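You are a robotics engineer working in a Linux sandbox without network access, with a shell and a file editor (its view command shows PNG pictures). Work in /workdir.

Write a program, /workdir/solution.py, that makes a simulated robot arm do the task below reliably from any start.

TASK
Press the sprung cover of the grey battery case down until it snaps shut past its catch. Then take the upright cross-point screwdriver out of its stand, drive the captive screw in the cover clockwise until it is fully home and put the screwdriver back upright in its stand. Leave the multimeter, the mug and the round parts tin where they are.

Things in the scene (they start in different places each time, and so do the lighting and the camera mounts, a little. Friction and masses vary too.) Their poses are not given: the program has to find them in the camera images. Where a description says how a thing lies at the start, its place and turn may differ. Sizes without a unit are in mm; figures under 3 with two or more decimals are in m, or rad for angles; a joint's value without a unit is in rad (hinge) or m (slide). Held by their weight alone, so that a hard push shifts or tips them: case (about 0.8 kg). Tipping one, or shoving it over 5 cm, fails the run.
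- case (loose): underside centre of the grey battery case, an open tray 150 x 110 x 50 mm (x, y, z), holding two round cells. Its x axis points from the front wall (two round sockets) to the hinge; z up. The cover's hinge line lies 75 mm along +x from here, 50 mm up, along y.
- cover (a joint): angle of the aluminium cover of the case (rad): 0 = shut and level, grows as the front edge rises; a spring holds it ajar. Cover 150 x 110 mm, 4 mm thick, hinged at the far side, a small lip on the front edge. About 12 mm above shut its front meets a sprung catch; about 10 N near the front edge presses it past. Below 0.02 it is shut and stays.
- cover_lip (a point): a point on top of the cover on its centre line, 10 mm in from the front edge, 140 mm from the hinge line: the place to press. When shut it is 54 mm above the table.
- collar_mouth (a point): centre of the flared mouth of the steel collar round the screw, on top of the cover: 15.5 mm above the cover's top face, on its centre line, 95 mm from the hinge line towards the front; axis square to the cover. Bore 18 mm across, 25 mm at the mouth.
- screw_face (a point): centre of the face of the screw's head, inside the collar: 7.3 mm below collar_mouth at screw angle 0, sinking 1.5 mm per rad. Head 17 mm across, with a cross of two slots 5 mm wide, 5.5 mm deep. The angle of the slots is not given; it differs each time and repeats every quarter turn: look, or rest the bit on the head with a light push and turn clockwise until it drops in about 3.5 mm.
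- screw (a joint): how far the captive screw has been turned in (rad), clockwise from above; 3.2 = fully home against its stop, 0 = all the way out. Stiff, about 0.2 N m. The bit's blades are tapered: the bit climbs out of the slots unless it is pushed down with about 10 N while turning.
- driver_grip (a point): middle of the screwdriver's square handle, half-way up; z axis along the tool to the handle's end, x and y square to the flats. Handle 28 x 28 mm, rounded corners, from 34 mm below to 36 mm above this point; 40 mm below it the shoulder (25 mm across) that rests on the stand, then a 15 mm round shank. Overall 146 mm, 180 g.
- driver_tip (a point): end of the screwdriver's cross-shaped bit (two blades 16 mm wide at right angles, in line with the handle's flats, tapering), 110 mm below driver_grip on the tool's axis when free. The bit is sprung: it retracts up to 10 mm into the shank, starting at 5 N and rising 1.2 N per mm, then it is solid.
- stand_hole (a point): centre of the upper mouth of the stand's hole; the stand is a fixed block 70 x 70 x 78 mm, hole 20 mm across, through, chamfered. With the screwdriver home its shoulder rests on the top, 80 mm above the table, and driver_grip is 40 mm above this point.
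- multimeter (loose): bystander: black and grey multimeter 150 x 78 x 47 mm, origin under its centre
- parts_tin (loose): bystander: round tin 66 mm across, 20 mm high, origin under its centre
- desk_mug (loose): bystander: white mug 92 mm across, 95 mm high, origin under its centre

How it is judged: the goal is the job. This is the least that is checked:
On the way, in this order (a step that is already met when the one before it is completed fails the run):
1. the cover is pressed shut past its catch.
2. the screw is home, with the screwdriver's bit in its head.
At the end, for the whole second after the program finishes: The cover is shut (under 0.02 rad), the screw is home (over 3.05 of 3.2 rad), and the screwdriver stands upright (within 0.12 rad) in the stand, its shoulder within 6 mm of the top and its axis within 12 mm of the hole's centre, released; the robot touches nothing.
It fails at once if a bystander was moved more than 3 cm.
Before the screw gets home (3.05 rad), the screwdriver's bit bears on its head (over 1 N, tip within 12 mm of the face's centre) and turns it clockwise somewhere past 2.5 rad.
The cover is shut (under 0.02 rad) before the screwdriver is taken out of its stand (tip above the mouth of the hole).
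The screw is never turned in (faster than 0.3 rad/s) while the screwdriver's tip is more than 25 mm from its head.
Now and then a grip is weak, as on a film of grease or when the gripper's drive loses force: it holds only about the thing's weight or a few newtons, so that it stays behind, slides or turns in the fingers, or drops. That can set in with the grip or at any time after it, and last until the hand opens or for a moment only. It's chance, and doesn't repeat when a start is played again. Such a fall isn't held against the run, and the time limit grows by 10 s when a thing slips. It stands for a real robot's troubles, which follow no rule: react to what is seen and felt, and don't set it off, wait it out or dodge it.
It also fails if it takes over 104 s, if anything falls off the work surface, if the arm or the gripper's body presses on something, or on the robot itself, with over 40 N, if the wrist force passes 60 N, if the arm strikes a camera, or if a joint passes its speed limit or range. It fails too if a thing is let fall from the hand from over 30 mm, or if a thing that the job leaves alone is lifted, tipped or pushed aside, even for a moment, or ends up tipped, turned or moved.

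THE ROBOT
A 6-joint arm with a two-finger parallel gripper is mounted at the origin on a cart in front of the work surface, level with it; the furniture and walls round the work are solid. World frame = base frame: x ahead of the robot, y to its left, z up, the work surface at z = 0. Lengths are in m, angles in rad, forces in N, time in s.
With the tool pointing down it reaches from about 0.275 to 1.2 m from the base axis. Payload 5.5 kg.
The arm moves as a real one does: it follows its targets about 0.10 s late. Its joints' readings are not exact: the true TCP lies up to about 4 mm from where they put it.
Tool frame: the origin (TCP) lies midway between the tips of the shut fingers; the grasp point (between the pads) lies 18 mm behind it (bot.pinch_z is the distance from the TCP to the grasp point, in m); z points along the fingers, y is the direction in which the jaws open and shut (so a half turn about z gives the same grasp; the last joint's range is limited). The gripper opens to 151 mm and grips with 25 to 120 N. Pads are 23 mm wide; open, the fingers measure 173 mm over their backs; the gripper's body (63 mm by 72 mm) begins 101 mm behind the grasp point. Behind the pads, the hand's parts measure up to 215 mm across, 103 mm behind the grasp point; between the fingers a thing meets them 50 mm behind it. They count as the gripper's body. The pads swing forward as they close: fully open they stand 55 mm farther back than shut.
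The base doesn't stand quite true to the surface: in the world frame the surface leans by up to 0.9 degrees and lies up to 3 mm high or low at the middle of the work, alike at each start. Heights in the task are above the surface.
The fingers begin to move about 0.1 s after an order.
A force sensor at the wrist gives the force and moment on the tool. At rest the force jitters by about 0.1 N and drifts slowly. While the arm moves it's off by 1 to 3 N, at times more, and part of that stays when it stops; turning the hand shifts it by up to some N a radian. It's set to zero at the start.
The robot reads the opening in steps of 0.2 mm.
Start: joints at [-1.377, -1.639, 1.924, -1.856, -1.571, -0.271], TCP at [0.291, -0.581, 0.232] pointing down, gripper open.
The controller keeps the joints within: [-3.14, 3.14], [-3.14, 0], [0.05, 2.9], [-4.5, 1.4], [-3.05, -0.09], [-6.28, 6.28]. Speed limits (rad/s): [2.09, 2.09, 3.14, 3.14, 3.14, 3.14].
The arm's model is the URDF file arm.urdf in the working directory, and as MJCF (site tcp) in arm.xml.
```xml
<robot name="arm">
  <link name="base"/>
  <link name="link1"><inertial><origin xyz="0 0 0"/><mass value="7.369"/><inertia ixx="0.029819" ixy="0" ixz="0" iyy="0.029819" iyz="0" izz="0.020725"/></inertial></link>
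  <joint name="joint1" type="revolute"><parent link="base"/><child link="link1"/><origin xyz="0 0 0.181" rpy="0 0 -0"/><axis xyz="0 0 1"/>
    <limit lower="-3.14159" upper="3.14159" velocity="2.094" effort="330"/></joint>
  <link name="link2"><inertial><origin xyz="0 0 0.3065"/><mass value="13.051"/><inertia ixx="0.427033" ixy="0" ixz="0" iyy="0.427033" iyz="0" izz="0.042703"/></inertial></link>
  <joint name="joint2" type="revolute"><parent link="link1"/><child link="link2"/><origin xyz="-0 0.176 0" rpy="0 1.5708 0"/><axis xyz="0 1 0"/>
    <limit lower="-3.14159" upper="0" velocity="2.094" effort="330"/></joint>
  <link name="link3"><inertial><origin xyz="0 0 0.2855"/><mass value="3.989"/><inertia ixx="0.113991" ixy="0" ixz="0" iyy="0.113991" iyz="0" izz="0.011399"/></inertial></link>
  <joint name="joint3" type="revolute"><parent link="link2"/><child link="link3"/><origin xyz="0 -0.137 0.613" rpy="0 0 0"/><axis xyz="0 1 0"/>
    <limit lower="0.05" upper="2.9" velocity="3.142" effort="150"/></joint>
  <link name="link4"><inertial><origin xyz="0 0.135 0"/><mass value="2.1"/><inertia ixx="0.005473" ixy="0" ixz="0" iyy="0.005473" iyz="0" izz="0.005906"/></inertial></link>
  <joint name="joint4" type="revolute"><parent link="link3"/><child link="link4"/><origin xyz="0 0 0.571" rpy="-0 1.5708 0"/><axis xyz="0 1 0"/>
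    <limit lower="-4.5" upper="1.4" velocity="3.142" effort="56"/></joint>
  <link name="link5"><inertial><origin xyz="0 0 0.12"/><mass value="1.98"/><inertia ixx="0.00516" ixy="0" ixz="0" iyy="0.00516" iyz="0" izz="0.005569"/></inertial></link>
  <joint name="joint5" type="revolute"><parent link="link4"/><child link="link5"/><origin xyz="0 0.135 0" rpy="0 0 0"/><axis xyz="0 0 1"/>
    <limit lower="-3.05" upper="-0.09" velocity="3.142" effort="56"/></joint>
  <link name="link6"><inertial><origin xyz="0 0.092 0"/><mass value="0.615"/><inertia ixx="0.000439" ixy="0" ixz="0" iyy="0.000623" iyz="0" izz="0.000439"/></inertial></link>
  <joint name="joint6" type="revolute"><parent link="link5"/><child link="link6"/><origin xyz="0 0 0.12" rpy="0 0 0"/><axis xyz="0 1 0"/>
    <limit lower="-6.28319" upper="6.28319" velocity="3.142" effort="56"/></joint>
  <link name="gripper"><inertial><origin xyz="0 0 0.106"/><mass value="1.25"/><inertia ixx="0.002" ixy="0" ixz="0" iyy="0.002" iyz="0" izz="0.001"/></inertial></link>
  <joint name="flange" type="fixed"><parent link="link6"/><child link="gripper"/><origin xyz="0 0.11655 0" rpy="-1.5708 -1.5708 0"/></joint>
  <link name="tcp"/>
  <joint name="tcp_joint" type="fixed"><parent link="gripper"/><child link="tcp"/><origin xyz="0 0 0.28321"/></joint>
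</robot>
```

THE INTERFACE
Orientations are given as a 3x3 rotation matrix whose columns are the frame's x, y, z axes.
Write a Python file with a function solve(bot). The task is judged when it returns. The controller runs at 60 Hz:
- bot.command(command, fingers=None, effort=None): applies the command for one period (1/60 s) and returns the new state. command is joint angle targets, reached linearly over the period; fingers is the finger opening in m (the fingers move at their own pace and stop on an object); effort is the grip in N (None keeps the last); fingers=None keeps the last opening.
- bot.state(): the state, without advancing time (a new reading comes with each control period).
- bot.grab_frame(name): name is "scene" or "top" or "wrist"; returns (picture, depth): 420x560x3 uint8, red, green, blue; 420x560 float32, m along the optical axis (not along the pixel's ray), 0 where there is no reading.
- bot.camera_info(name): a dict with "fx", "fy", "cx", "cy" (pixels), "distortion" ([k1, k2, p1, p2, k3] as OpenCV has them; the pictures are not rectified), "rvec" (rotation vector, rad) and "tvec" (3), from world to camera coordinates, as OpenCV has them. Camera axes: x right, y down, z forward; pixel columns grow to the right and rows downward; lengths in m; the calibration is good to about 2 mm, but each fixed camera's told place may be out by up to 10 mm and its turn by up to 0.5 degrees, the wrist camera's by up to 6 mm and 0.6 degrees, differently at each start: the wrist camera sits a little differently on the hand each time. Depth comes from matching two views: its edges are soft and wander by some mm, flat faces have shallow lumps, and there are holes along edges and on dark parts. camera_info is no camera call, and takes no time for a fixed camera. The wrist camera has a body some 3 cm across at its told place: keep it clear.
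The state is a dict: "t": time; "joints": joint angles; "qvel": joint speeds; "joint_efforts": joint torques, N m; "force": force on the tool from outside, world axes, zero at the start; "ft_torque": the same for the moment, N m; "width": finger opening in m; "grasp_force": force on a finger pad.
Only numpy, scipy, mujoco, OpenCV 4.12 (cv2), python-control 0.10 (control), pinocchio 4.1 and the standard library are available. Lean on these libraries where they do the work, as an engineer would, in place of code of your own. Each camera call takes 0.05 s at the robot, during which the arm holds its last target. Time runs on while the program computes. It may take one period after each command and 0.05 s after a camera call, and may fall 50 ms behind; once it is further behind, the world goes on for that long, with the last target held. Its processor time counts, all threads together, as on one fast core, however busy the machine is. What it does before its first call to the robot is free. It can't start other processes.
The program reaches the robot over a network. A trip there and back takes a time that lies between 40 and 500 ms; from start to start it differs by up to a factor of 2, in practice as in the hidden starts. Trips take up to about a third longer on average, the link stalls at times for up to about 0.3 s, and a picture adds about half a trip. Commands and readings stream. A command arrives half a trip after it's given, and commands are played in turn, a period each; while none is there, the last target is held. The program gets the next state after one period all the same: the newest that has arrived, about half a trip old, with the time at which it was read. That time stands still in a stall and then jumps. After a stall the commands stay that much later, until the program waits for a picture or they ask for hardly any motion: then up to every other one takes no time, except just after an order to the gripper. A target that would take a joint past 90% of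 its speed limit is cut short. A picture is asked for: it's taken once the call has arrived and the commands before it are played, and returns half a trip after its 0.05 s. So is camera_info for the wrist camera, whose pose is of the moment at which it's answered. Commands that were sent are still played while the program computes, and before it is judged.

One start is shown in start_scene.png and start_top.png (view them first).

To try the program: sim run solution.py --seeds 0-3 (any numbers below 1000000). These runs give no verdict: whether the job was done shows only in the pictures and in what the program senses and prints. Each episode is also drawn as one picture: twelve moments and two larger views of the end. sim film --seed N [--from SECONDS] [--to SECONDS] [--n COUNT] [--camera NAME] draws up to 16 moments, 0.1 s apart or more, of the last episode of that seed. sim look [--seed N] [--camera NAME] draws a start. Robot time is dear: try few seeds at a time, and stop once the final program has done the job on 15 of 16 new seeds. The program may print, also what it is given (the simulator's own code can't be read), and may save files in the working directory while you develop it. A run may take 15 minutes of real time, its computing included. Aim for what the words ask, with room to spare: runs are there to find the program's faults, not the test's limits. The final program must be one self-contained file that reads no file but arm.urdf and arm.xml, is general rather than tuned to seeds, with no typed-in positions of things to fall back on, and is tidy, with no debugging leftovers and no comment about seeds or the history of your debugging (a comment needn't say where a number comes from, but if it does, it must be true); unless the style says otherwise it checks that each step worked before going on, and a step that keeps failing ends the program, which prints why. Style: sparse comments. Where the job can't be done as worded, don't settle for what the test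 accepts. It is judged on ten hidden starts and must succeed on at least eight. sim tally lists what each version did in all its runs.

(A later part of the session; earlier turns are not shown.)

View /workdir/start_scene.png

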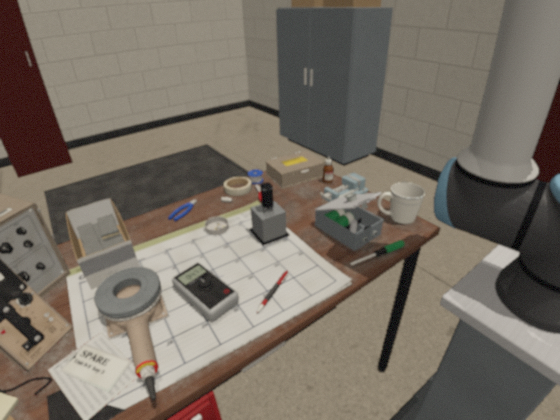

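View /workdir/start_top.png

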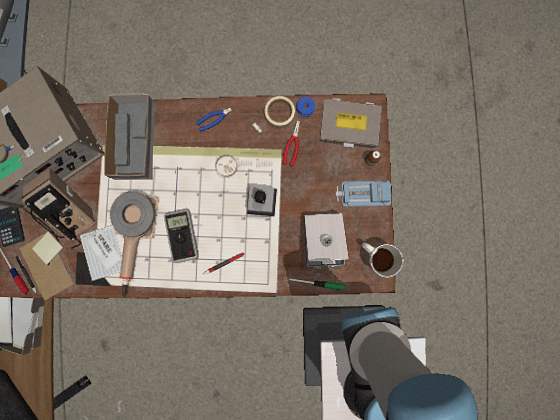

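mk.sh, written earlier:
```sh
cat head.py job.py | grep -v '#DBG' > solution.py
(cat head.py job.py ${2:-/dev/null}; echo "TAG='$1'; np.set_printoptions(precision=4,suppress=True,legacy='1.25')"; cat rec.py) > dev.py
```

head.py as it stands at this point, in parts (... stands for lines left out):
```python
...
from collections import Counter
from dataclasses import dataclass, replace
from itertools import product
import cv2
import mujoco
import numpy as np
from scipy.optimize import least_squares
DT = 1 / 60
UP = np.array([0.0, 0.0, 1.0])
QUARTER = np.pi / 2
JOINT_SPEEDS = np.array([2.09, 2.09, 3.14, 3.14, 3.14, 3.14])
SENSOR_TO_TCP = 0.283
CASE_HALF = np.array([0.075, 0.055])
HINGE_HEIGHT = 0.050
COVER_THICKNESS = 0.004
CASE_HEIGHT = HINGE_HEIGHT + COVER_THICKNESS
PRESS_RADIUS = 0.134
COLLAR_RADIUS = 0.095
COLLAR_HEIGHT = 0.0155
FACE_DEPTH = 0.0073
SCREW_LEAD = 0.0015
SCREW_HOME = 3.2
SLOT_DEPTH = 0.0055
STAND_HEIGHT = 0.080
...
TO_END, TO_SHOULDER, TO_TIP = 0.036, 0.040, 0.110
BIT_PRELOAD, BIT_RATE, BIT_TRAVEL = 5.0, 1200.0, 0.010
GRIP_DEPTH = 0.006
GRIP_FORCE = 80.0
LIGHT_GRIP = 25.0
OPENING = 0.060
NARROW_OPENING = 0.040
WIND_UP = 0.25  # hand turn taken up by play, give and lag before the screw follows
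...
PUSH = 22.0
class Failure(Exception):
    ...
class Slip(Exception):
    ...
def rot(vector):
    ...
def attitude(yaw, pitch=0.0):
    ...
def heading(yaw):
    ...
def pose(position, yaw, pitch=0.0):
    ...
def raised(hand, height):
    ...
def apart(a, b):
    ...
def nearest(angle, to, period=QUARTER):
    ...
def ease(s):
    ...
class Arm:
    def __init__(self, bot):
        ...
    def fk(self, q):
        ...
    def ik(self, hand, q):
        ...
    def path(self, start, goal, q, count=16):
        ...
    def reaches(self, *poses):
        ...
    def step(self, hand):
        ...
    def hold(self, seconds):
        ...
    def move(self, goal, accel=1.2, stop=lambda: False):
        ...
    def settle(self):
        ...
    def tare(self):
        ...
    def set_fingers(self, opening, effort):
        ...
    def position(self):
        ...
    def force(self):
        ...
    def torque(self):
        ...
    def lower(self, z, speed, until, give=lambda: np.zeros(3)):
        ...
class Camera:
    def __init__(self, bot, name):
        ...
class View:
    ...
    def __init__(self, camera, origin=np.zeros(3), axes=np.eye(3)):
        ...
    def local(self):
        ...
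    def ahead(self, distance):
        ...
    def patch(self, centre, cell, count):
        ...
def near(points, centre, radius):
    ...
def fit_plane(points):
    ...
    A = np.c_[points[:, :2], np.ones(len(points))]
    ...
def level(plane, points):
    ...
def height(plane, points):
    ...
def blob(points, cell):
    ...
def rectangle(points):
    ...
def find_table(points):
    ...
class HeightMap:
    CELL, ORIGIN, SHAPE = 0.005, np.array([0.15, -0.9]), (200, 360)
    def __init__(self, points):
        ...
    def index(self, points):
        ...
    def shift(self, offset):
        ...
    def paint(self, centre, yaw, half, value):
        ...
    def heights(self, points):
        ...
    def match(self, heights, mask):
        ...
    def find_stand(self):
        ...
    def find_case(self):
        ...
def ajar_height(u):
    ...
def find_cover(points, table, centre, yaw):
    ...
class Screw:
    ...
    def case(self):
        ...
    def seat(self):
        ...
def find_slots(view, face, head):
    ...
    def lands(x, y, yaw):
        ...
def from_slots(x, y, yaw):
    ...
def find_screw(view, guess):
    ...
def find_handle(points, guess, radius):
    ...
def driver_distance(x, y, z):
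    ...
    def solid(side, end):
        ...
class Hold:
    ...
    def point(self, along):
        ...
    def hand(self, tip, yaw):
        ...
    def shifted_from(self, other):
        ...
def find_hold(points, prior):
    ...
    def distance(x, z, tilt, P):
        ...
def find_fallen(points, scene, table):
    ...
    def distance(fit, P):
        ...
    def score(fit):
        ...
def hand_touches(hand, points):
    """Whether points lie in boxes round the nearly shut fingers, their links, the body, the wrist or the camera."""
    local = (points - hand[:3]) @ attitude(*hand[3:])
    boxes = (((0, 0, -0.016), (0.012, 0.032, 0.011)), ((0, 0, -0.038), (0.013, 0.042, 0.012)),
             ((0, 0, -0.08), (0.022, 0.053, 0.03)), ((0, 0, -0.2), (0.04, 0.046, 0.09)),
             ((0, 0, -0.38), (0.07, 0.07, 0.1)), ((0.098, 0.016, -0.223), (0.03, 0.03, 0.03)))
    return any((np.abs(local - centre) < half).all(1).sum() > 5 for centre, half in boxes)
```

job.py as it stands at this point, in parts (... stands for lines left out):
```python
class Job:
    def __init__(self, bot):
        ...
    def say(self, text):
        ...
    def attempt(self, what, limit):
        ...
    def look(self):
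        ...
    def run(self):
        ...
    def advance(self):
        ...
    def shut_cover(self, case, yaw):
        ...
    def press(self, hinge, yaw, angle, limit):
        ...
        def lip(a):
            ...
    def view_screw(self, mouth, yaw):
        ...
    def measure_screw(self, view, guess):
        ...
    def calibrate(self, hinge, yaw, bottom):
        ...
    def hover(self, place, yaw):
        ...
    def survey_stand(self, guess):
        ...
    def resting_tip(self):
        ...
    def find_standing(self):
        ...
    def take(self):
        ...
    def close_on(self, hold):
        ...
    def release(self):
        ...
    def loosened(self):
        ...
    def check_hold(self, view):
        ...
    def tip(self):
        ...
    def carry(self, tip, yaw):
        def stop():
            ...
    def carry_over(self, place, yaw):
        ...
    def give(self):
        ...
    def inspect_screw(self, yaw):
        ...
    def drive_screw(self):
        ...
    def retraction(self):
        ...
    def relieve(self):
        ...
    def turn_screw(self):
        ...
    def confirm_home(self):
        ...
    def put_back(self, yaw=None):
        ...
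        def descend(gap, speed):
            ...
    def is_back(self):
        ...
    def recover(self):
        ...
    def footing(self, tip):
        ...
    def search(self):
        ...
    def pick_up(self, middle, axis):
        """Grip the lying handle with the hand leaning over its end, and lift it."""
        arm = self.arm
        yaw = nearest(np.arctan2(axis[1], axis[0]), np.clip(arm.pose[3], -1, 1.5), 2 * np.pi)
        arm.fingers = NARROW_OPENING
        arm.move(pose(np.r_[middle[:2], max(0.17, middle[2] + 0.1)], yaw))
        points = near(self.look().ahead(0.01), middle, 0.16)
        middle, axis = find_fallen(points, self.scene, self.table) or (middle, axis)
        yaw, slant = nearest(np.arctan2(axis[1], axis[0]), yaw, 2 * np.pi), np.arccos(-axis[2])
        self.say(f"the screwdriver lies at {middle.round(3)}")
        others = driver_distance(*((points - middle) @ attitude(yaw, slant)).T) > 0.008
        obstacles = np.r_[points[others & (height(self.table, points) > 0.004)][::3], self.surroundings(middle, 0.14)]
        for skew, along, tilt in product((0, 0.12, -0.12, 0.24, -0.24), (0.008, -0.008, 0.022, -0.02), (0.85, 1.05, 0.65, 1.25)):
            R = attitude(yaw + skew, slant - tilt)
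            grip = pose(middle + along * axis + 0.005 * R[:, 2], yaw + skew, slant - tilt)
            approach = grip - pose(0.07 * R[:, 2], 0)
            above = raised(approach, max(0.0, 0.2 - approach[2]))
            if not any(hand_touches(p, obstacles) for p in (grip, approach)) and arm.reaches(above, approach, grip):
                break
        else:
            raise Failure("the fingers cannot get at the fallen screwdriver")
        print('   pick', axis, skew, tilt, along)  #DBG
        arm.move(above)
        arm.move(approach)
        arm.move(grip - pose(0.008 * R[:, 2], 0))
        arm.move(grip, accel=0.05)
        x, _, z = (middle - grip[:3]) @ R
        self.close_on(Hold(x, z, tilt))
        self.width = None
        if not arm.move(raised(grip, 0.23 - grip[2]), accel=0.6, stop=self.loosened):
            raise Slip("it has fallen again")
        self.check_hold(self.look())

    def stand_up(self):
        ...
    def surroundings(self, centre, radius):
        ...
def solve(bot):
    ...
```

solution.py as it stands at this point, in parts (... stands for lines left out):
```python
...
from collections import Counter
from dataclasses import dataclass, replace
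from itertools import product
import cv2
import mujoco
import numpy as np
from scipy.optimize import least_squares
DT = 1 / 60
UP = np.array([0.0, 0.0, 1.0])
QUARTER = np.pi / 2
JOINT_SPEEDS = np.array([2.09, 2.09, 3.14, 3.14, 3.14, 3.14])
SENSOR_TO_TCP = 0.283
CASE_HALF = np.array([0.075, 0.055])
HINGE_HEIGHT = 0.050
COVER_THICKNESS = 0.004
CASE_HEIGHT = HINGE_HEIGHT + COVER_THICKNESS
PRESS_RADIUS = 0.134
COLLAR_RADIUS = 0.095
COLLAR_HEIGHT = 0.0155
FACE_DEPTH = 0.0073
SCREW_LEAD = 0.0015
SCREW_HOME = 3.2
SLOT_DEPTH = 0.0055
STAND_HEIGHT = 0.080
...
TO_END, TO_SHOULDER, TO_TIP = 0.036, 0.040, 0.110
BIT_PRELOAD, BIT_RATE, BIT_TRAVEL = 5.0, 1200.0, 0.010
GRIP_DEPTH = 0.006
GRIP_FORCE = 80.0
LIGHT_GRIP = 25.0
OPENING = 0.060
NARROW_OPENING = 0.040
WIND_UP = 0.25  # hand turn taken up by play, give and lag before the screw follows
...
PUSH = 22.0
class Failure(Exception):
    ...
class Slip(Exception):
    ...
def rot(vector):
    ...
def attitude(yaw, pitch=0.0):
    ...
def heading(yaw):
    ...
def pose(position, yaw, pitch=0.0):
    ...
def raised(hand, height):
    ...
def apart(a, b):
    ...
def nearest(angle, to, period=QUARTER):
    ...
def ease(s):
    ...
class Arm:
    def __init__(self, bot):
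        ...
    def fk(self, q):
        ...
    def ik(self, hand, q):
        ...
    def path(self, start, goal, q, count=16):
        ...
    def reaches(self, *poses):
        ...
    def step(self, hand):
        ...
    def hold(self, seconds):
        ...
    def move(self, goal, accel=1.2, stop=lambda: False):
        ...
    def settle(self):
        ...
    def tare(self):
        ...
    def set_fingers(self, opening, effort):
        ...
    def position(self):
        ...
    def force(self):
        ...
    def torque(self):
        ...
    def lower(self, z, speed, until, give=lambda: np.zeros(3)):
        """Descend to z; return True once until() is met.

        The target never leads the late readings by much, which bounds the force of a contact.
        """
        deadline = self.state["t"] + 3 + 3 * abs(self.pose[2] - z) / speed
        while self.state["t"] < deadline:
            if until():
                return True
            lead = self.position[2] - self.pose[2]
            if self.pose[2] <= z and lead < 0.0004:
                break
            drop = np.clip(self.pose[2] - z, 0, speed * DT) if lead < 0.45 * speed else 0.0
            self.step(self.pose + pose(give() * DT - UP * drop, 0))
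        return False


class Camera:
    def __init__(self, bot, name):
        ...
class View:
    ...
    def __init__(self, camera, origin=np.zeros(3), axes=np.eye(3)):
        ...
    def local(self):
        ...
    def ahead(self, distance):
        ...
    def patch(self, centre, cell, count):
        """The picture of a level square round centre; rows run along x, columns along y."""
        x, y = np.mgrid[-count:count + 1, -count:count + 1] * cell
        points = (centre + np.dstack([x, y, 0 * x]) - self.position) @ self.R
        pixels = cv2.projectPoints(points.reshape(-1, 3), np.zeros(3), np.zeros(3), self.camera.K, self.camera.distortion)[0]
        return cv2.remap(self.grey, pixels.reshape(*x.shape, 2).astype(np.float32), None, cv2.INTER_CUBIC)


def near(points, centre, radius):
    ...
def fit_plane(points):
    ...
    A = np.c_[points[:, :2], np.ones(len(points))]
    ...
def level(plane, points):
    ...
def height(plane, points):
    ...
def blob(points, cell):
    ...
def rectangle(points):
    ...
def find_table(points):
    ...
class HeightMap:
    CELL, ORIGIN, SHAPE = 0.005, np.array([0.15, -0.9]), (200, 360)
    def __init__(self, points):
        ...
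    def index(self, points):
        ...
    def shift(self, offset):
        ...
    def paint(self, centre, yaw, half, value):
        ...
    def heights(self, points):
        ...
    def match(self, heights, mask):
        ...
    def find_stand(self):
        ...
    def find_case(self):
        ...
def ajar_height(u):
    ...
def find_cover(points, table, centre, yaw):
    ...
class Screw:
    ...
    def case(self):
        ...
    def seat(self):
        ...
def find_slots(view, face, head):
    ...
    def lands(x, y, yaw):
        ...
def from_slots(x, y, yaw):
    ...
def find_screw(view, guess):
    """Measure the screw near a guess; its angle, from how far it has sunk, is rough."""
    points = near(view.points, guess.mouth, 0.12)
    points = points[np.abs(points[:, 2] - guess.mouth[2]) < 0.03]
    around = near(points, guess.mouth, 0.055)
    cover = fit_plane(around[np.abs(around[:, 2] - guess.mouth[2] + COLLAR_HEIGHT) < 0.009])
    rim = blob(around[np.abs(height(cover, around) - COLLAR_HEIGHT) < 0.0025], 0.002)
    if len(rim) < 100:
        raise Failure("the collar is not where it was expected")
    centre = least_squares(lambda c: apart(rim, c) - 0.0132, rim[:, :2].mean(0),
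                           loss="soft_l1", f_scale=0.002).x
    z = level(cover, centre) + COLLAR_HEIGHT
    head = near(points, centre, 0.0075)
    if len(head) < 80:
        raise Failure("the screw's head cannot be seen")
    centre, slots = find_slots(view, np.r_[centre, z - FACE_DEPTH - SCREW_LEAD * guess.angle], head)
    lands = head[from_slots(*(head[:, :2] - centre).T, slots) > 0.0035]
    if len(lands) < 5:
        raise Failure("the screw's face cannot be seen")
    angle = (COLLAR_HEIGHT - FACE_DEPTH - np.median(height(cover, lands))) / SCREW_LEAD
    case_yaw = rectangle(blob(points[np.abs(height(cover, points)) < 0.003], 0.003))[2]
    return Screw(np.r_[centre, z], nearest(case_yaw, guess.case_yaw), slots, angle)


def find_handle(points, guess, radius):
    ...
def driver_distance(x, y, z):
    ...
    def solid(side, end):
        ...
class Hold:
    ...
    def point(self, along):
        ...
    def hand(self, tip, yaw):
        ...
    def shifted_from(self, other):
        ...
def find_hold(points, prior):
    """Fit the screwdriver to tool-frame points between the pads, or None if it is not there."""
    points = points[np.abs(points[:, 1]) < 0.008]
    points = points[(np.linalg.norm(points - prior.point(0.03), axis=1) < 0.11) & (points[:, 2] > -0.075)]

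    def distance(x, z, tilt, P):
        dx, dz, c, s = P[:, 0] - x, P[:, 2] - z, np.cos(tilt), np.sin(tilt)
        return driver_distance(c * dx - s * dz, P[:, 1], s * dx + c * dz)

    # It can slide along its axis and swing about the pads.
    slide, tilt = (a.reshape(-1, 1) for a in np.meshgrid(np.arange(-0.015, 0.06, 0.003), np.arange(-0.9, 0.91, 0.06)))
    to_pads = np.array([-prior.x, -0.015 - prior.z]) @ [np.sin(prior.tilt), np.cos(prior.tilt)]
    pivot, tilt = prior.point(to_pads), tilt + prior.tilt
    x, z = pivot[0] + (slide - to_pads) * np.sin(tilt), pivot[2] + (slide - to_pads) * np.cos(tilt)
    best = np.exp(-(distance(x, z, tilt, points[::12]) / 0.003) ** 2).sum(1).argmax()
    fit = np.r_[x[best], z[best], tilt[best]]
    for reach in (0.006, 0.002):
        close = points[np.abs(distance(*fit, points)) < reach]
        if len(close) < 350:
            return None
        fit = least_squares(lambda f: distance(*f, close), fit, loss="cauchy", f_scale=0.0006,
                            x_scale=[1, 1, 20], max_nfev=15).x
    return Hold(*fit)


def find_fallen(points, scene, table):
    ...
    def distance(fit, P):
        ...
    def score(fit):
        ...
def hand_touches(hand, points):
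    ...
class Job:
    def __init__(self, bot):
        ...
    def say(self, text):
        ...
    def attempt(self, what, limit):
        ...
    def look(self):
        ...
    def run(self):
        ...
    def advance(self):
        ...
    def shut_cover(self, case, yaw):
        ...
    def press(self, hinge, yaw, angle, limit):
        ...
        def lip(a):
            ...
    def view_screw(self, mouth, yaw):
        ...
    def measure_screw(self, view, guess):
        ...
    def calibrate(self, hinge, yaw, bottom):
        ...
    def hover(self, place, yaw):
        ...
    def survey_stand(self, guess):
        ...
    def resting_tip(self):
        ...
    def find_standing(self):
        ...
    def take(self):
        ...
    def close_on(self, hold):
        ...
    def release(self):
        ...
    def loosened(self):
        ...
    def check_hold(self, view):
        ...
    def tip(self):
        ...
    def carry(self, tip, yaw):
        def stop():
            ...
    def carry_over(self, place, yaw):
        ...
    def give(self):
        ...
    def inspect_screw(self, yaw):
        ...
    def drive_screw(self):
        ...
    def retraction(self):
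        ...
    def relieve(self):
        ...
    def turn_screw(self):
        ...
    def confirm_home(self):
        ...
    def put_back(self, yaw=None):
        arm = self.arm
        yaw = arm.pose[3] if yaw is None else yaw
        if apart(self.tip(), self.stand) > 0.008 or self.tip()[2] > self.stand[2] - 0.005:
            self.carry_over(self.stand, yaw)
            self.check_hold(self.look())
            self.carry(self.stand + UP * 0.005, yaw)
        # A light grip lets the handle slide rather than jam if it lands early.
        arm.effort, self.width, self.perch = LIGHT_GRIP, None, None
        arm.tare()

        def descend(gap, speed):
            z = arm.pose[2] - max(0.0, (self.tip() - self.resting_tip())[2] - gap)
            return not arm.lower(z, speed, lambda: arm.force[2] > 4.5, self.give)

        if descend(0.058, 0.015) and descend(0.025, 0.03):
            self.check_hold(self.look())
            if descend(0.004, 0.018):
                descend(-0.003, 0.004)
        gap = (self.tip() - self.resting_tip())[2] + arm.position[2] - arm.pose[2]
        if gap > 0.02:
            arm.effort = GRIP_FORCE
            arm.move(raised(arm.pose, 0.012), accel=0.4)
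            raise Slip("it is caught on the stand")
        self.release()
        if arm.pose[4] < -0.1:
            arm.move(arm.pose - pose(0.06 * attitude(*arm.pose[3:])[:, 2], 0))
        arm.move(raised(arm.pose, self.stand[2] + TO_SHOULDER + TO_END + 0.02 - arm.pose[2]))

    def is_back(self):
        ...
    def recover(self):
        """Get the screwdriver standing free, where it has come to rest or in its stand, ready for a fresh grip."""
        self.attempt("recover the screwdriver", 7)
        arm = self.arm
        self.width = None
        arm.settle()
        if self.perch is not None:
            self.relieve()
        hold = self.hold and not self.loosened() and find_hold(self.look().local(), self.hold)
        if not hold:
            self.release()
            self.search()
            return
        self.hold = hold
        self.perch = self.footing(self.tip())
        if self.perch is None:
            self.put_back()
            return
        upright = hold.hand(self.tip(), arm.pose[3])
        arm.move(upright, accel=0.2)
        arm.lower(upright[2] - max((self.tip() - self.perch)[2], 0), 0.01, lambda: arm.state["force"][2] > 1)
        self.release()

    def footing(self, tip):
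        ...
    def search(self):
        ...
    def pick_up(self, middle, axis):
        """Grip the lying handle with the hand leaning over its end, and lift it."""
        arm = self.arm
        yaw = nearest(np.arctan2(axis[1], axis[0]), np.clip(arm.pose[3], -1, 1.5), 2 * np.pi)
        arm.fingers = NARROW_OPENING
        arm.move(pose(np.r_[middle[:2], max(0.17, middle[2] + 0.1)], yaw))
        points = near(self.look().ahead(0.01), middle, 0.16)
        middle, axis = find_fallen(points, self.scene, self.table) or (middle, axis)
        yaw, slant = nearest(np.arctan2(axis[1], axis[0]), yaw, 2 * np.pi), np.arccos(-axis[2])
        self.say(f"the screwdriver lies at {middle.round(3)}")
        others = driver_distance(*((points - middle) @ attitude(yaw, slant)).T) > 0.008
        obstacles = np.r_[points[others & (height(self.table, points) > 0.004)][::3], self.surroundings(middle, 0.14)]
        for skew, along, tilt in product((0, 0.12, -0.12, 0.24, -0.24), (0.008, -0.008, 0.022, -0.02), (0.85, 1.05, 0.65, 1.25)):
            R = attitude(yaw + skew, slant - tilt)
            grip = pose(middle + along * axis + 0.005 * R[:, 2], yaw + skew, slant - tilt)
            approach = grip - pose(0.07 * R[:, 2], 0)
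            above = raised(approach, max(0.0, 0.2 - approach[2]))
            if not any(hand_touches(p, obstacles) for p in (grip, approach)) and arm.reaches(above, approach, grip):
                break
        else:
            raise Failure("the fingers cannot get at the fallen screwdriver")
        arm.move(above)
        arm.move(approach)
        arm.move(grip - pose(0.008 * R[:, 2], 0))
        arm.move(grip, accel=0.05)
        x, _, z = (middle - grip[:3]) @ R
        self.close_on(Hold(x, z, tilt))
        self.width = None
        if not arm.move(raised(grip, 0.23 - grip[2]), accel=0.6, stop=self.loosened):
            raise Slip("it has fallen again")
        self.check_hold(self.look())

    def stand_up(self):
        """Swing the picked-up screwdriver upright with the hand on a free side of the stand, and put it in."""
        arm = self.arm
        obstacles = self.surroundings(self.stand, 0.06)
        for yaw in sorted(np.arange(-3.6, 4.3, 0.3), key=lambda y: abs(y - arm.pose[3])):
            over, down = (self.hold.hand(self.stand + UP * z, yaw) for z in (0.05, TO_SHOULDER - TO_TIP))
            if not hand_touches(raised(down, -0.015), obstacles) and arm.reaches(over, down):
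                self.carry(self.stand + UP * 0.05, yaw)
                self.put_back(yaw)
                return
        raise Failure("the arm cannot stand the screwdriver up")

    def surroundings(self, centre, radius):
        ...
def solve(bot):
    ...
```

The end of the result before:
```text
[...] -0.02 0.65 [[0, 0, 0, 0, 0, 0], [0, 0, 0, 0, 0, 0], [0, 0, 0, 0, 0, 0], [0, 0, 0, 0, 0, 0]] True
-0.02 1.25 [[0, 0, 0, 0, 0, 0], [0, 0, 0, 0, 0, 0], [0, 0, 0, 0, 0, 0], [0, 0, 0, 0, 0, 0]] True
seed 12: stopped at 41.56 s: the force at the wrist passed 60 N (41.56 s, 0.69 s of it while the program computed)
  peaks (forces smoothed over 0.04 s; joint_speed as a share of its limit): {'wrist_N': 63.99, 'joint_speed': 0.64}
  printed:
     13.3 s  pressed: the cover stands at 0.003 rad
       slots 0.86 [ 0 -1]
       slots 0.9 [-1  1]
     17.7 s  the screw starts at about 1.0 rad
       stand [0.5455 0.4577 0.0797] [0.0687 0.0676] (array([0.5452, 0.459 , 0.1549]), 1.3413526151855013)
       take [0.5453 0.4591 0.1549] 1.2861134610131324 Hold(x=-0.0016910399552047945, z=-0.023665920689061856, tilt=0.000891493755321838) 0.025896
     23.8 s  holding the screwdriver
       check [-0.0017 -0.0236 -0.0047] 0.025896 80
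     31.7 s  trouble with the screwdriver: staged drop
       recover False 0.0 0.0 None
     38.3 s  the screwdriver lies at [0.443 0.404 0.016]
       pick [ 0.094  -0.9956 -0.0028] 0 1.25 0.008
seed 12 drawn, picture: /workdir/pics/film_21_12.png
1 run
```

```bash
cd /workdir; sim film --seed 12 --from 38.2 --to 41.56 --n 8 --camera wrist; sim film --seed 12 --from 38.2 --to 41.56 --n 8 --camera scene
```

View /workdir/pics/film_21_12.png

```text
picture: /workdir/pics/part_2_12.png
picture: /workdir/pics/part_3_12.png
```

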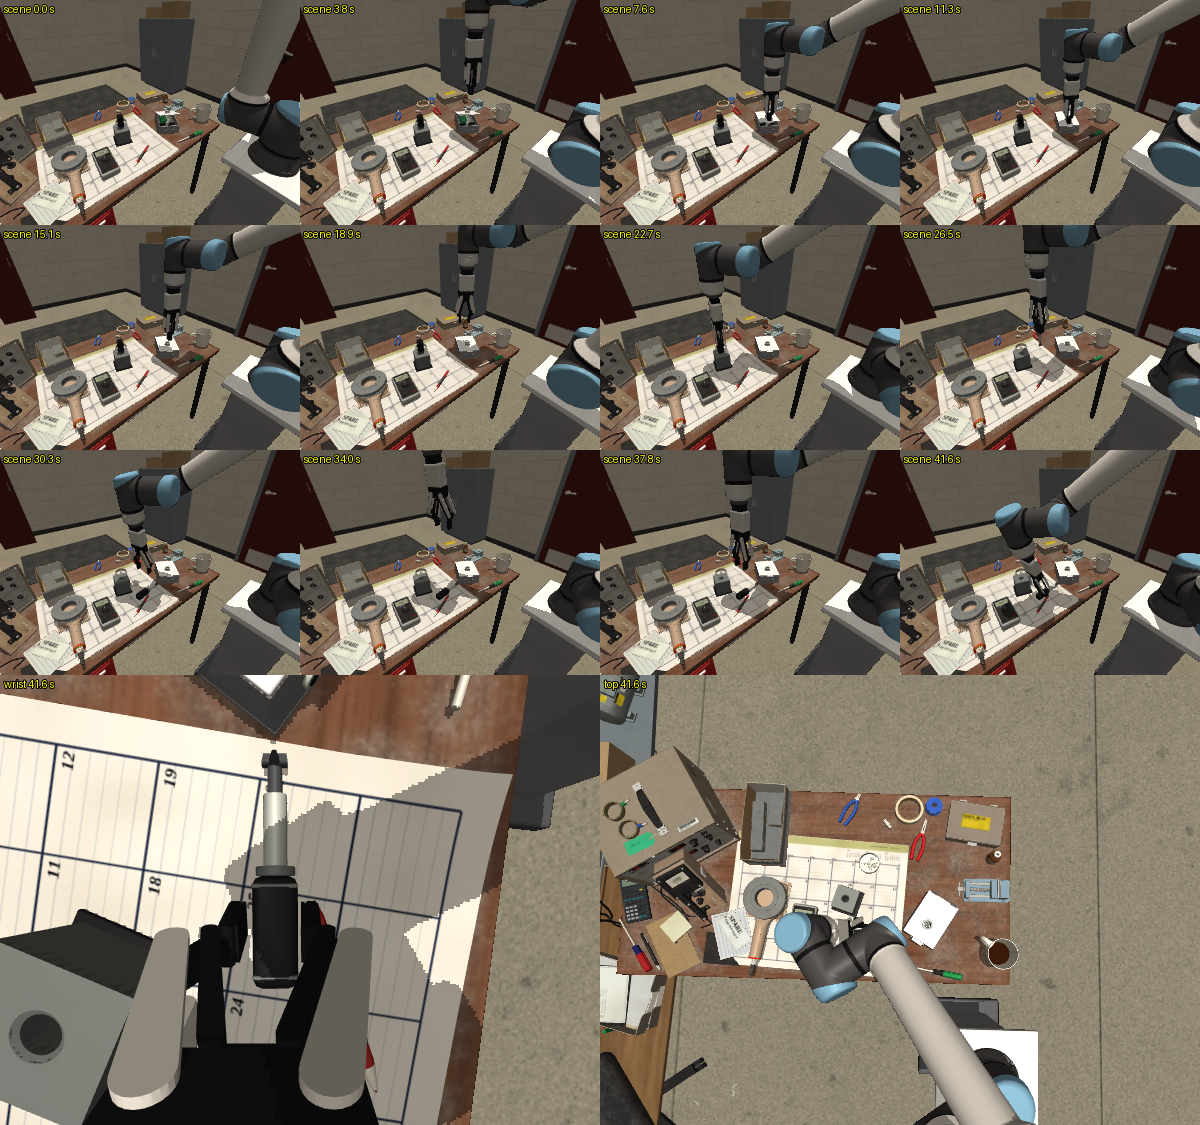

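```bash
cd /workdir; python3 - <<'E'
s=open('head.py').read()
s=s.replace("((0, 0, -0.016), (0.012, 0.032, 0.011))","((0, 0, -0.013), (0.013, 0.034, 0.014))")
open('head.py','w').write(s)
s=open('job.py').read()
a=s.index("        for skew, along, tilt in product("); b=s.index("        self.close_on(Hold(x, z, tilt))")
s=s[:a]+'''        choices = product((0, 0.12, -0.12, 0.24, -0.24), (0.005, -0.001), (0.008, -0.008, 0.022, -0.02), (0.85, 1.05, 0.65, 1.25))
        for skew, depth, along, tilt in choices:
            R = attitude(yaw + skew, slant - tilt)
            grip = pose(middle + along * axis + depth * R[:, 2], yaw + skew, slant - tilt)
            close = raised(grip, 0.012)
            approach = close - pose(0.06 * R[:, 2], 0)
            above = raised(approach, max(0.0, 0.2 - approach[2]))
            if not any(hand_touches(p, obstacles) for p in (grip, close, approach)) and arm.reaches(above, approach, grip):
                break
        else:
            raise Failure("the fingers cannot get at the fallen screwdriver")
        print('   pick', axis, skew, depth, tilt, along)  #DBG
        for waypoint in (above, approach, close):
            arm.move(waypoint)
        arm.tare()
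        if arm.lower(grip[2], 0.005, lambda: arm.force[2] > 4):
            arm.move(pose(arm.position + UP * 0.003, *grip[3:]))
        x, _, z = (middle - arm.pose[:3]) @ R
'''+s[b:]
open('job.py','w').write(s)
E
sh mk.sh e inj3.py; sim run dev.py --seeds 12-13 | grep -v -e calib -e slots\ 0 | cut -c1-200
```

```text
seed 12: ran (67.18 s, 0.93 s of it while the program computed)
  peaks (forces smoothed over 0.04 s; joint_speed as a share of its limit): {'wrist_N': 30.77, 'joint_speed': 0.64}
  printed:
     13.3 s  pressed: the cover stands at 0.003 rad
     17.7 s  the screw starts at about 1.1 rad
       stand [0.5463 0.4581 0.0798] [0.0684 0.0679] (array([0.5453, 0.4593, 0.1549]), 1.2413747515447822)
       take [0.5456 0.4587 0.1548] 1.2875032316279902 Hold(x=-0.0014297294184401638, z=-0.023652777200279106, tilt=0.0022786891510444235) 0.025896
     23.9 s  holding the screwdriver
     24.4 s  trouble with the screwdriver: the grip has changed or it has met something
       recover False 0.005478 20.026077256425197 None
       take [0.5474 0.4583 0.1551] 1.2750632067020664 Hold(x=-0.0017735584939650988, z=-0.023355093402651617, tilt=0.0031169737130284166) 0.025896
     31.3 s  holding the screwdriver
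       check [-0.0019 -0.0233 -0.004 ] 0.025896 80
       check [-0.0018 -0.0234 -0.007 ] 0.025896 80
       screw Screw(mouth=array([0.4754, 0.2019, 0.0719]), case_yaw=-0.555743596008746, slots=0.20943951023931956, angle=1.129261482951147) 1.0761461435693556 1.129261482951147
       contact 39.2417 -0.00021130185314108263 [-3.2537 -2.1041  7.0797]
     50.3 s  turned 2.47 rad; the torque ends at 0.31 N m against 0.24
       check [-0.0017 -0.0234 -0.0023] 0.025896 80
       check [-0.002  -0.0234 -0.0081] 0.025896 80
       check [-0.0017 -0.0234 -0.0031] 0.025896 80
       screw Screw(mouth=array([0.4745, 0.2013, 0.072 ]), case_yaw=-0.5653339054102304, slots=1.0821041362364843, angle=3.388599201142291) 3.2465740734867694 3.338226729105223
     54.6 s  the slots put the screw at about 3.4 rad: home
       check [-0.0017 -0.0233 -0.0061] 0.025896 80
       check [-0.0016 -0.0233 -0.0004] 0.025896 80
       put 63.825 -0.0008374507136318654 [-0.8269 -0.4194  4.5848]
     65.7 s  done: the handle's end is [ 1.6  0.1 -1. ] mm from its place
    saved data/e_28231.pkl
seed 13: ran (99.81 s, 1.43 s of it while the program computed)
  peaks (forces smoothed over 0.04 s; joint_speed as a share of its limit): {'wrist_N': 22.89, 'joint_speed': 0.64}
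  printed:
     13.1 s  pressed: the cover stands at 0.007 rad
     17.6 s  the screw starts at about 1.3 rad
       stand [0.5848 0.39   0.0805] [0.0689 0.0684] (array([0.5837, 0.391 , 0.1558]), 1.5257003542663123)
       take [0.5837 0.391  0.1562] 1.5308783383737534 Hold(x=-0.0015071008842823896, z=-0.02351759910081491, tilt=0.005807175948401045) 0.025896
     24.5 s  holding the screwdriver
       check [-0.0016 -0.0235 -0.002 ] 0.025896 79
     32.5 s  trouble with the screwdriver: staged drop
       recover False 0.0 0.0 None
     38.5 s  the screwdriver lies at [0.5   0.332 0.017]
       pick [ 0.736  -0.677   0.0014] 0 0.005 0.85 0.008
       check [-0.0057 -0.0088  0.8464] 0.024734 81
       check [-0.0058 -0.009   0.8499] 0.024734 81
       check [-0.0057 -0.009   0.851 ] 0.024734 81
       put 56.9667 -0.0009343421438138544 [ 0.1767 -1.0474  4.5595]
       take [0.5866 0.3903 0.1559] 0.9817218050052093 Hold(x=-0.0015498984602319815, z=-0.023879470848074204, tilt=0.02025932555012594) 0.025896
     62.8 s  holding the screwdriver
       check [-0.0017 -0.0239  0.0077] 0.025896 80
       check [-0.0017 -0.0239  0.0033] 0.025896 80
       screw Screw(mouth=array([0.5705, 0.179 , 0.0725]), case_yaw=0.024200309192523566, slots=0.10471975511965978, angle=1.2869149595486944) 1.4567780924778737 1.2520083745088078
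       contact 70.75 0.00020289499119671706 [-2.9982  0.4572  7.0841]
     81.8 s  turned 2.29 rad; the torque ends at 0.27 N m against 0.20
       check [-0.0016 -0.0239  0.01  ] 0.025896 80
       check [-0.0018 -0.0239  0.0025] 0.025896 80
       check [-0.0017 -0.0239  0.0121] 0.025896 80
       screw Screw(mouth=array([0.5704, 0.1794, 0.0723]), case_yaw=-0.03649183167875614, slots=1.2217304763960306, angle=3.250804750990837) 3.1031341037571236 3.268111707566309
     86.5 s  the slots put the screw at about 3.3 rad: home
       check [-0.0016 -0.0239  0.0096] 0.025896 80
       check [-0.0017 -0.0238  0.0122] 0.025896 80
       put 96.3 -0.00015193870193319636 [-1.2245 -0.0752  4.9711]
     98.3 s  done: the handle's end is [ 0.3 -0.6 -0.7] mm from its place
    saved data/e_32013.pkl
seed 12 drawn, picture: /workdir/pics/film_23_12.png
seed 13 drawn, picture: /workdir/pics/film_23_13.png
2 run
```

```bash
cd /workdir; python3 - <<'E'
s=open('head.py').read()
s=s.replace('''            if self.pose[2] <= z and lead < 0.0004:
                break
''','''            if self.pose[2] <= z + 1e-9:
                deadline = min(deadline, self.state["t"] + (0.7 if lead > 0.0004 else 0.0))
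''')
s=s.replace('''        pixels = cv2.projectPoints(points.reshape(-1, 3), np.zeros(3), np.zeros(3), self.camera.K, self.camera.distortion)[0]
''','''        zero = np.zeros(3)
        pixels = cv2.projectPoints(points.reshape(-1, 3), zero, zero, self.camera.K, self.camera.distortion)[0]
''')
s=s.replace('''    slide, tilt = (a.reshape(-1, 1) for a in np.meshgrid(np.arange(-0.015, 0.06, 0.003), np.arange(-0.9, 0.91, 0.06)))''','''    slide, tilt = np.mgrid[-0.015:0.06:0.003, -0.9:0.91:0.06].reshape(2, -1, 1)''')
s=s.replace('''    """Measure the screw near a guess; its angle, from how far it has sunk, is rough."""''','''    """Measure the screw near a guess; its angle, taken from how far it has sunk, is rough."""''')
open('head.py','w').write(s)
s=open('job.py').read()
s=s.replace('''        self.perch = self.footing(self.tip())
        if self.perch is None:
            self.put_back()
            return
        upright = hold.hand(self.tip(), arm.pose[3])
        arm.move(upright, accel=0.2)
        arm.lower(upright[2] - max((self.tip() - self.perch)[2], 0), 0.01, lambda: arm.state["force"][2] > 1)
        self.release()
''','''        self.perch = self.footing(self.tip()) if abs(arm.pose[4] + hold.tilt) < 0.3 else None
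        if self.perch is not None:
            arm.move(hold.hand(self.tip(), arm.pose[3]), accel=0.2)
            arm.lower(arm.pose[2] - max((self.tip() - self.perch)[2], 0), 0.01, lambda: arm.state["force"][2] > 1)
            self.release()
        elif abs(hold.tilt) > 0.3 and apart(self.tip(), self.stand) > 0.008:
            self.stand_up()
        else:
            self.put_back()
''')
s=s.replace('''        self.close_on(Hold(x, z, tilt))
        self.width = None
        if not arm.move(raised(grip, 0.23 - grip[2]), accel=0.6, stop=self.loosened):
            raise Slip("it has fallen again")
        self.check_hold(self.look())
''','''        self.close_on(Hold(x, z, tilt))
''').replace("leaning over its end, and lift it.","leaning over its end.")
s=s.replace('''        """Swing the picked-up screwdriver upright with the hand on a free side of the stand, and put it in."""
        arm = self.arm
''','''        """Swing a screwdriver that is held aslant upright, with the hand on a free side of the stand, and put it in."""
        arm = self.arm
        self.width = None
        if not arm.move(raised(arm.pose, 0.23 - arm.pose[2]), accel=0.6, stop=self.loosened):
            raise Slip("it has fallen again")
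        self.check_hold(self.look())
''').replace("Swing a screwdriver that is held aslant upright, with the hand on a free side of the stand, and put it in.","Swing the screwdriver, held aslant, upright with the hand on a free side of the stand; put it in.")
s=s.replace("        if arm.pose[4] < -0.1:","        if abs(arm.pose[4]) > 0.1:")
s=s.replace('''        choices = product((0, 0.12, -0.12, 0.24, -0.24), (0.005, -0.001), (0.008, -0.008, 0.022, -0.02), (0.85, 1.05, 0.65, 1.25))
        for skew, depth, along, tilt in choices:''','''        for skew, depth, along, tilt in product((0, 0.12, -0.12, 0.24, -0.24), (0.005, -0.001),
                                                (0.008, -0.008, 0.022, -0.02), (0.85, 1.05, 0.65, 1.25)):''')
s=s.replace('''            if not any(hand_touches(p, obstacles) for p in (grip, close, approach)) and arm.reaches(above, approach, grip):
''','''            free = not any(hand_touches(hand, obstacles) for hand in (grip, close, approach))
            if free and arm.reaches(above, approach, grip):
''')
open('job.py','w').write(s)
E
sh mk.sh f; awk 'length>120{print FILENAME": "FNR": "length}' solution.py; wc -l solution.py; sed -n 1,330p solution.py
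```

```text
solution.py: 913: 121
1036 solution.py
"""Shut the battery case, drive its captive screw home and return the screwdriver to its stand.

A hand pose is [x, y, z, yaw, pitch] of the TCP; at pitch 0 the fingers point straight down.
"""
from collections import Counter
from dataclasses import dataclass, replace
from itertools import product

import cv2
import mujoco
import numpy as np
from scipy.optimize import least_squares

DT = 1 / 60
UP = np.array([0.0, 0.0, 1.0])
QUARTER = np.pi / 2
JOINT_SPEEDS = np.array([2.09, 2.09, 3.14, 3.14, 3.14, 3.14])
SENSOR_TO_TCP = 0.283

CASE_HALF = np.array([0.075, 0.055])
HINGE_HEIGHT = 0.050
COVER_THICKNESS = 0.004
CASE_HEIGHT = HINGE_HEIGHT + COVER_THICKNESS
PRESS_RADIUS = 0.134
COLLAR_RADIUS = 0.095
COLLAR_HEIGHT = 0.0155
FACE_DEPTH = 0.0073
SCREW_LEAD = 0.0015
SCREW_HOME = 3.2
SLOT_DEPTH = 0.0055
STAND_HEIGHT = 0.080

# Distances along the screwdriver from the middle of its handle.
TO_END, TO_SHOULDER, TO_TIP = 0.036, 0.040, 0.110
BIT_PRELOAD, BIT_RATE, BIT_TRAVEL = 5.0, 1200.0, 0.010

GRIP_DEPTH = 0.006
GRIP_FORCE = 80.0
LIGHT_GRIP = 25.0
OPENING = 0.060
NARROW_OPENING = 0.040
WIND_UP = 0.25  # hand turn taken up by play, give and lag before the screw follows
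# Well over the 10 N that keep the bit in: the push also keeps the loose case from turning.
PUSH = 22.0


class Failure(Exception):
    """A step keeps failing."""


class Slip(Exception):
    """The screwdriver is no longer held as it was."""


def rot(vector):
    return cv2.Rodrigues(np.asarray(vector, float))[0]


def attitude(yaw, pitch=0.0):
    return rot([0, 0, yaw]) @ np.diag([1.0, -1.0, -1.0]) @ rot([0, pitch, 0])


def heading(yaw):
    return np.array([np.cos(yaw), np.sin(yaw), 0.0])


def pose(position, yaw, pitch=0.0):
    return np.r_[position, yaw, pitch]


def raised(hand, height):
    return hand + pose(UP * height, 0)


def apart(a, b):
    return np.hypot(a[..., 0] - b[0], a[..., 1] - b[1])


def nearest(angle, to, period=QUARTER):
    return angle + period * np.round((to - angle) / period)


def ease(s):
    return s ** 3 * (10 - 15 * s + 6 * s * s)


class Arm:
    def __init__(self, bot):
        self.model = mujoco.MjModel.from_xml_path("arm.xml")
        self.data = mujoco.MjData(self.model)
        self.bot = bot
        self.state = bot.state()
        self.q = np.array(self.state["joints"])
        position, R = self.fk(self.q)
        self.pose = pose(position, np.arctan2(R[1, 0], R[0, 0]))
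        self.fingers, self.effort = None, None
        self.zero = np.zeros(6)

    def fk(self, q):
        self.data.qpos[:] = q
        mujoco.mj_kinematics(self.model, self.data)
        return self.data.site_xpos[0].copy(), self.data.site_xmat[0].reshape(3, 3).copy()

    def ik(self, hand, q):
        goal, J = attitude(*hand[3:]), np.zeros((6, 6))
        low, high = self.model.jnt_range.T
        for _ in range(40):
            position, R = self.fk(q)
            error = np.r_[hand[:3] - position, 0.5 * np.cross(R.T, goal.T).sum(0)]
            if np.abs(error).max() < 1e-6 and (q > low + 0.05).all() and (q < high - 0.05).all():
                return q
            mujoco.mj_comPos(self.model, self.data)
            mujoco.mj_jacSite(self.model, self.data, J[:3], J[3:], 0)
            dq = np.linalg.solve(J.T @ J + 1e-6 * np.eye(6), J.T @ error)
            q = q + dq / max(1, np.abs(dq).max() / 0.4)
        raise Failure("a pose is out of the arm's reach")

    def path(self, start, goal, q, count=16):
        joints = [q]
        for hand in np.linspace(start, goal, count + 1)[1:]:
            joints.append(self.ik(hand, joints[-1]))
        return np.array(joints)

    def reaches(self, *poses):
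        start, q = self.pose, self.q
        try:
            for goal in poses:
                start, q = goal, self.path(start, goal, q)[-1]
        except Failure:
            return False
        return True

    def step(self, hand):
        self.q, self.pose = self.ik(hand, self.q), hand
        self.state = self.bot.command(self.q, fingers=self.fingers, effort=self.effort)

    def hold(self, seconds):
        for _ in range(round(seconds / DT)):
            self.step(self.pose)

    def move(self, goal, accel=1.2, stop=lambda: False):
        """Move smoothly in a straight line; brake and return False if stop() comes true."""
        start, change = self.pose, goal - self.pose
        joints = self.path(start, goal, self.q)
        travel = (np.abs(np.diff(joints, axis=0)) / JOINT_SPEEDS).max() * (len(joints) - 1)
        seconds = max(0.25, 1.875 * travel / 0.65, np.sqrt(5.8 * np.linalg.norm(change[:3]) / accel),
                      0.9 * np.sqrt(np.abs(change[3:]).max()))
        s, pace, braking = 0.0, 1.0, False
        while s < 1 and pace > 0:
            braking = braking or stop()
            pace -= braking / 8
            s = min(1.0, s + pace * DT / seconds)
            self.step(start + ease(s) * change)
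        return not braking

    def settle(self):
        """Wait until the readings, which come late, show the arm at rest on its target."""
        for _ in range(75):
            self.step(self.pose)
            if np.abs(self.state["joints"] - self.q).max() < 0.003 and np.abs(self.state["qvel"]).max() < 0.01:
                return

    def tare(self):
        self.settle()
        readings = []
        for _ in range(10):
            self.step(self.pose)
            readings.append(np.r_[self.state["force"], self.state["ft_torque"]])
        self.zero = np.mean(readings, axis=0)

    def set_fingers(self, opening, effort):
        self.fingers, self.effort = opening, effort
        for _ in range(120):
            self.step(self.pose)
            gripping = opening == 0 and self.state["grasp_force"] > 0.8 * effort
            if gripping or abs(self.state["width"] - opening) < 0.002:
                break
        self.hold(0.15)

    @property
    def position(self):
        return self.fk(self.state["joints"])[0]

    @property
    def force(self):
        return self.state["force"] - self.zero[:3]

    @property
    def torque(self):
        return self.state["ft_torque"] - self.zero[3:]

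    def lower(self, z, speed, until, give=lambda: np.zeros(3)):
        """Descend to z; return True once until() is met.

        The target never leads the late readings by much, which bounds the force of a contact.
        """
        deadline = self.state["t"] + 3 + 3 * abs(self.pose[2] - z) / speed
        while self.state["t"] < deadline:
            if until():
                return True
            lead = self.position[2] - self.pose[2]
            if self.pose[2] <= z + 1e-9:
                deadline = min(deadline, self.state["t"] + (0.7 if lead > 0.0004 else 0.0))
            drop = np.clip(self.pose[2] - z, 0, speed * DT) if lead < 0.45 * speed else 0.0
            self.step(self.pose + pose(give() * DT - UP * drop, 0))
        return False


class Camera:
    def __init__(self, bot, name):
        info = bot.camera_info(name)
        self.bot, self.name = bot, name
        self.R = rot(info["rvec"]).T
        self.position = -self.R @ np.asarray(info["tvec"], float)
        self.K = np.array([[info["fx"], 0, info["cx"]], [0, info["fy"], info["cy"]], [0, 0, 1]])
        self.distortion = np.asarray(info["distortion"], float)
        pixels = np.indices((420, 560), float)[::-1].reshape(2, -1).T
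        rays = cv2.undistortPoints(pixels[:, None].copy(), self.K, self.distortion)[:, 0]
        self.rays = np.c_[rays, np.ones(len(rays))]


class View:
    """A frame from a camera whose pose is given relative to a carrier at (origin, axes)."""

    def __init__(self, camera, origin=np.zeros(3), axes=np.eye(3)):
        picture, depth = camera.bot.grab_frame(camera.name)
        self.camera, self.origin, self.axes = camera, origin, axes
        self.R, self.position = axes @ camera.R, origin + axes @ camera.position
        self.grey = cv2.cvtColor(picture, cv2.COLOR_RGB2GRAY).astype(np.float32)
        self.valid = depth > 0
        self.points = (camera.rays[self.valid.ravel()] * depth[self.valid][:, None]) @ self.R.T + self.position

    def local(self):
        return (self.points - self.origin) @ self.axes

    def ahead(self, distance):
        """The points beyond the fingertips, without the stray ones along the hand's outline."""
        hand = np.zeros(self.valid.shape, np.uint8)
        hand[self.valid] = self.local()[:, 2] < distance
        return self.points[cv2.dilate(hand, np.ones((13, 13)))[self.valid] == 0]

    def patch(self, centre, cell, count):
        """The picture of a level square round centre; rows run along x, columns along y."""
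        x, y = np.mgrid[-count:count + 1, -count:count + 1] * cell
        points = (centre + np.dstack([x, y, 0 * x]) - self.position) @ self.R
        zero = np.zeros(3)
        pixels = cv2.projectPoints(points.reshape(-1, 3), zero, zero, self.camera.K, self.camera.distortion)[0]
        return cv2.remap(self.grey, pixels.reshape(*x.shape, 2).astype(np.float32), None, cv2.INTER_CUBIC)


def near(points, centre, radius):
    return points[apart(points, centre) < radius]


def fit_plane(points):
    """Robust fit of z = a x + b y + c."""
    if len(points) < 50:
        raise Failure("a surface is not where it was expected")
    A = np.c_[points[:, :2], np.ones(len(points))]
    keep = np.ones(len(points), bool)
    for _ in range(5):
        plane = np.linalg.lstsq(A[keep], points[keep, 2], rcond=None)[0]
        error = np.abs(A @ plane - points[:, 2])
        keep = error < 3.5 * np.median(error[keep])
    return plane


def level(plane, points):
    return points[..., :2] @ plane[:2] + plane[2]


def height(plane, points):
    return points[..., 2] - level(plane, points)


def blob(points, cell):
    """The largest connected patch of the points, seen from above."""
    if len(points) == 0:
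        return points
    ij = ((points[:, :2] - points[:, :2].min(0)) / cell).astype(int)
    grid = np.zeros(ij.max(0) + 1, np.uint8)
    grid[tuple(ij.T)] = 1
    labels = cv2.connectedComponents(grid)[1][tuple(ij.T)]
    return points[labels == np.bincount(labels).argmax()]


def rectangle(points):
    centre, size, angle = cv2.minAreaRect((points[:, :2] * 1000).astype(np.float32))
    return np.array(centre) / 1000, np.array(size) / 1000, np.radians(angle)


def find_table(points):
    points = points[::7][np.abs(points[::7, 2]) < 0.03]
    return fit_plane(points[np.abs(points[:, 2] - np.median(points[:, 2])) < 0.012])


class HeightMap:
    CELL, ORIGIN, SHAPE = 0.005, np.array([0.15, -0.9]), (200, 360)

    def __init__(self, points):
        points = near(points, (0, 0), 1.1)
        heights = np.clip(height(find_table(points), points), 0, 0.2).astype(np.float32)
        grid = np.full(self.SHAPE, -1, np.float32)
        np.maximum.at(grid, self.index(points), heights)
        self.grid = np.maximum(np.where(grid < 0, cv2.dilate(grid, np.ones((3, 3))), grid), 0)

    def index(self, points):
        ij = np.round((points[:, :2] - self.ORIGIN) / self.CELL).astype(int)
        return tuple(np.clip(ij, 0, np.array(self.SHAPE) - 1).T)

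    def shift(self, offset):
        self.grid = np.roll(self.grid, np.round(offset / self.CELL).astype(int), axis=(0, 1))

    def paint(self, centre, yaw, half, value):
        offset = np.moveaxis(np.indices(self.SHAPE), 0, -1) * self.CELL + self.ORIGIN - centre[:2]
        self.grid[(np.abs(offset @ rot([0, 0, yaw])[:2, :2]) < half).all(-1)] = value

    def heights(self, points):
        """The highest level within a few cells of each point."""
        return cv2.dilate(self.grid, np.ones((5, 5)))[self.index(points)]

    def match(self, heights, mask):
        cost = cv2.matchTemplate(self.grid, heights.astype(np.float32), cv2.TM_SQDIFF, mask=mask.astype(np.float32))
        ij = np.unravel_index(cost.argmin(), cost.shape)
        return np.sqrt(abs(cost[ij]) / mask.sum()), self.ORIGIN + self.CELL * (np.array(ij) + len(mask) // 2)

    def find_stand(self):
        r = np.hypot(*np.mgrid[-14:15, -14:15] * self.CELL)
        heights = STAND_HEIGHT * (r < 0.04) + (TO_SHOULDER + TO_END) * (r < 0.015)
        return self.match(heights, (r < 0.011) | (abs(r - 0.028) < 0.005) | (abs(r - 0.062) < 0.003))
```

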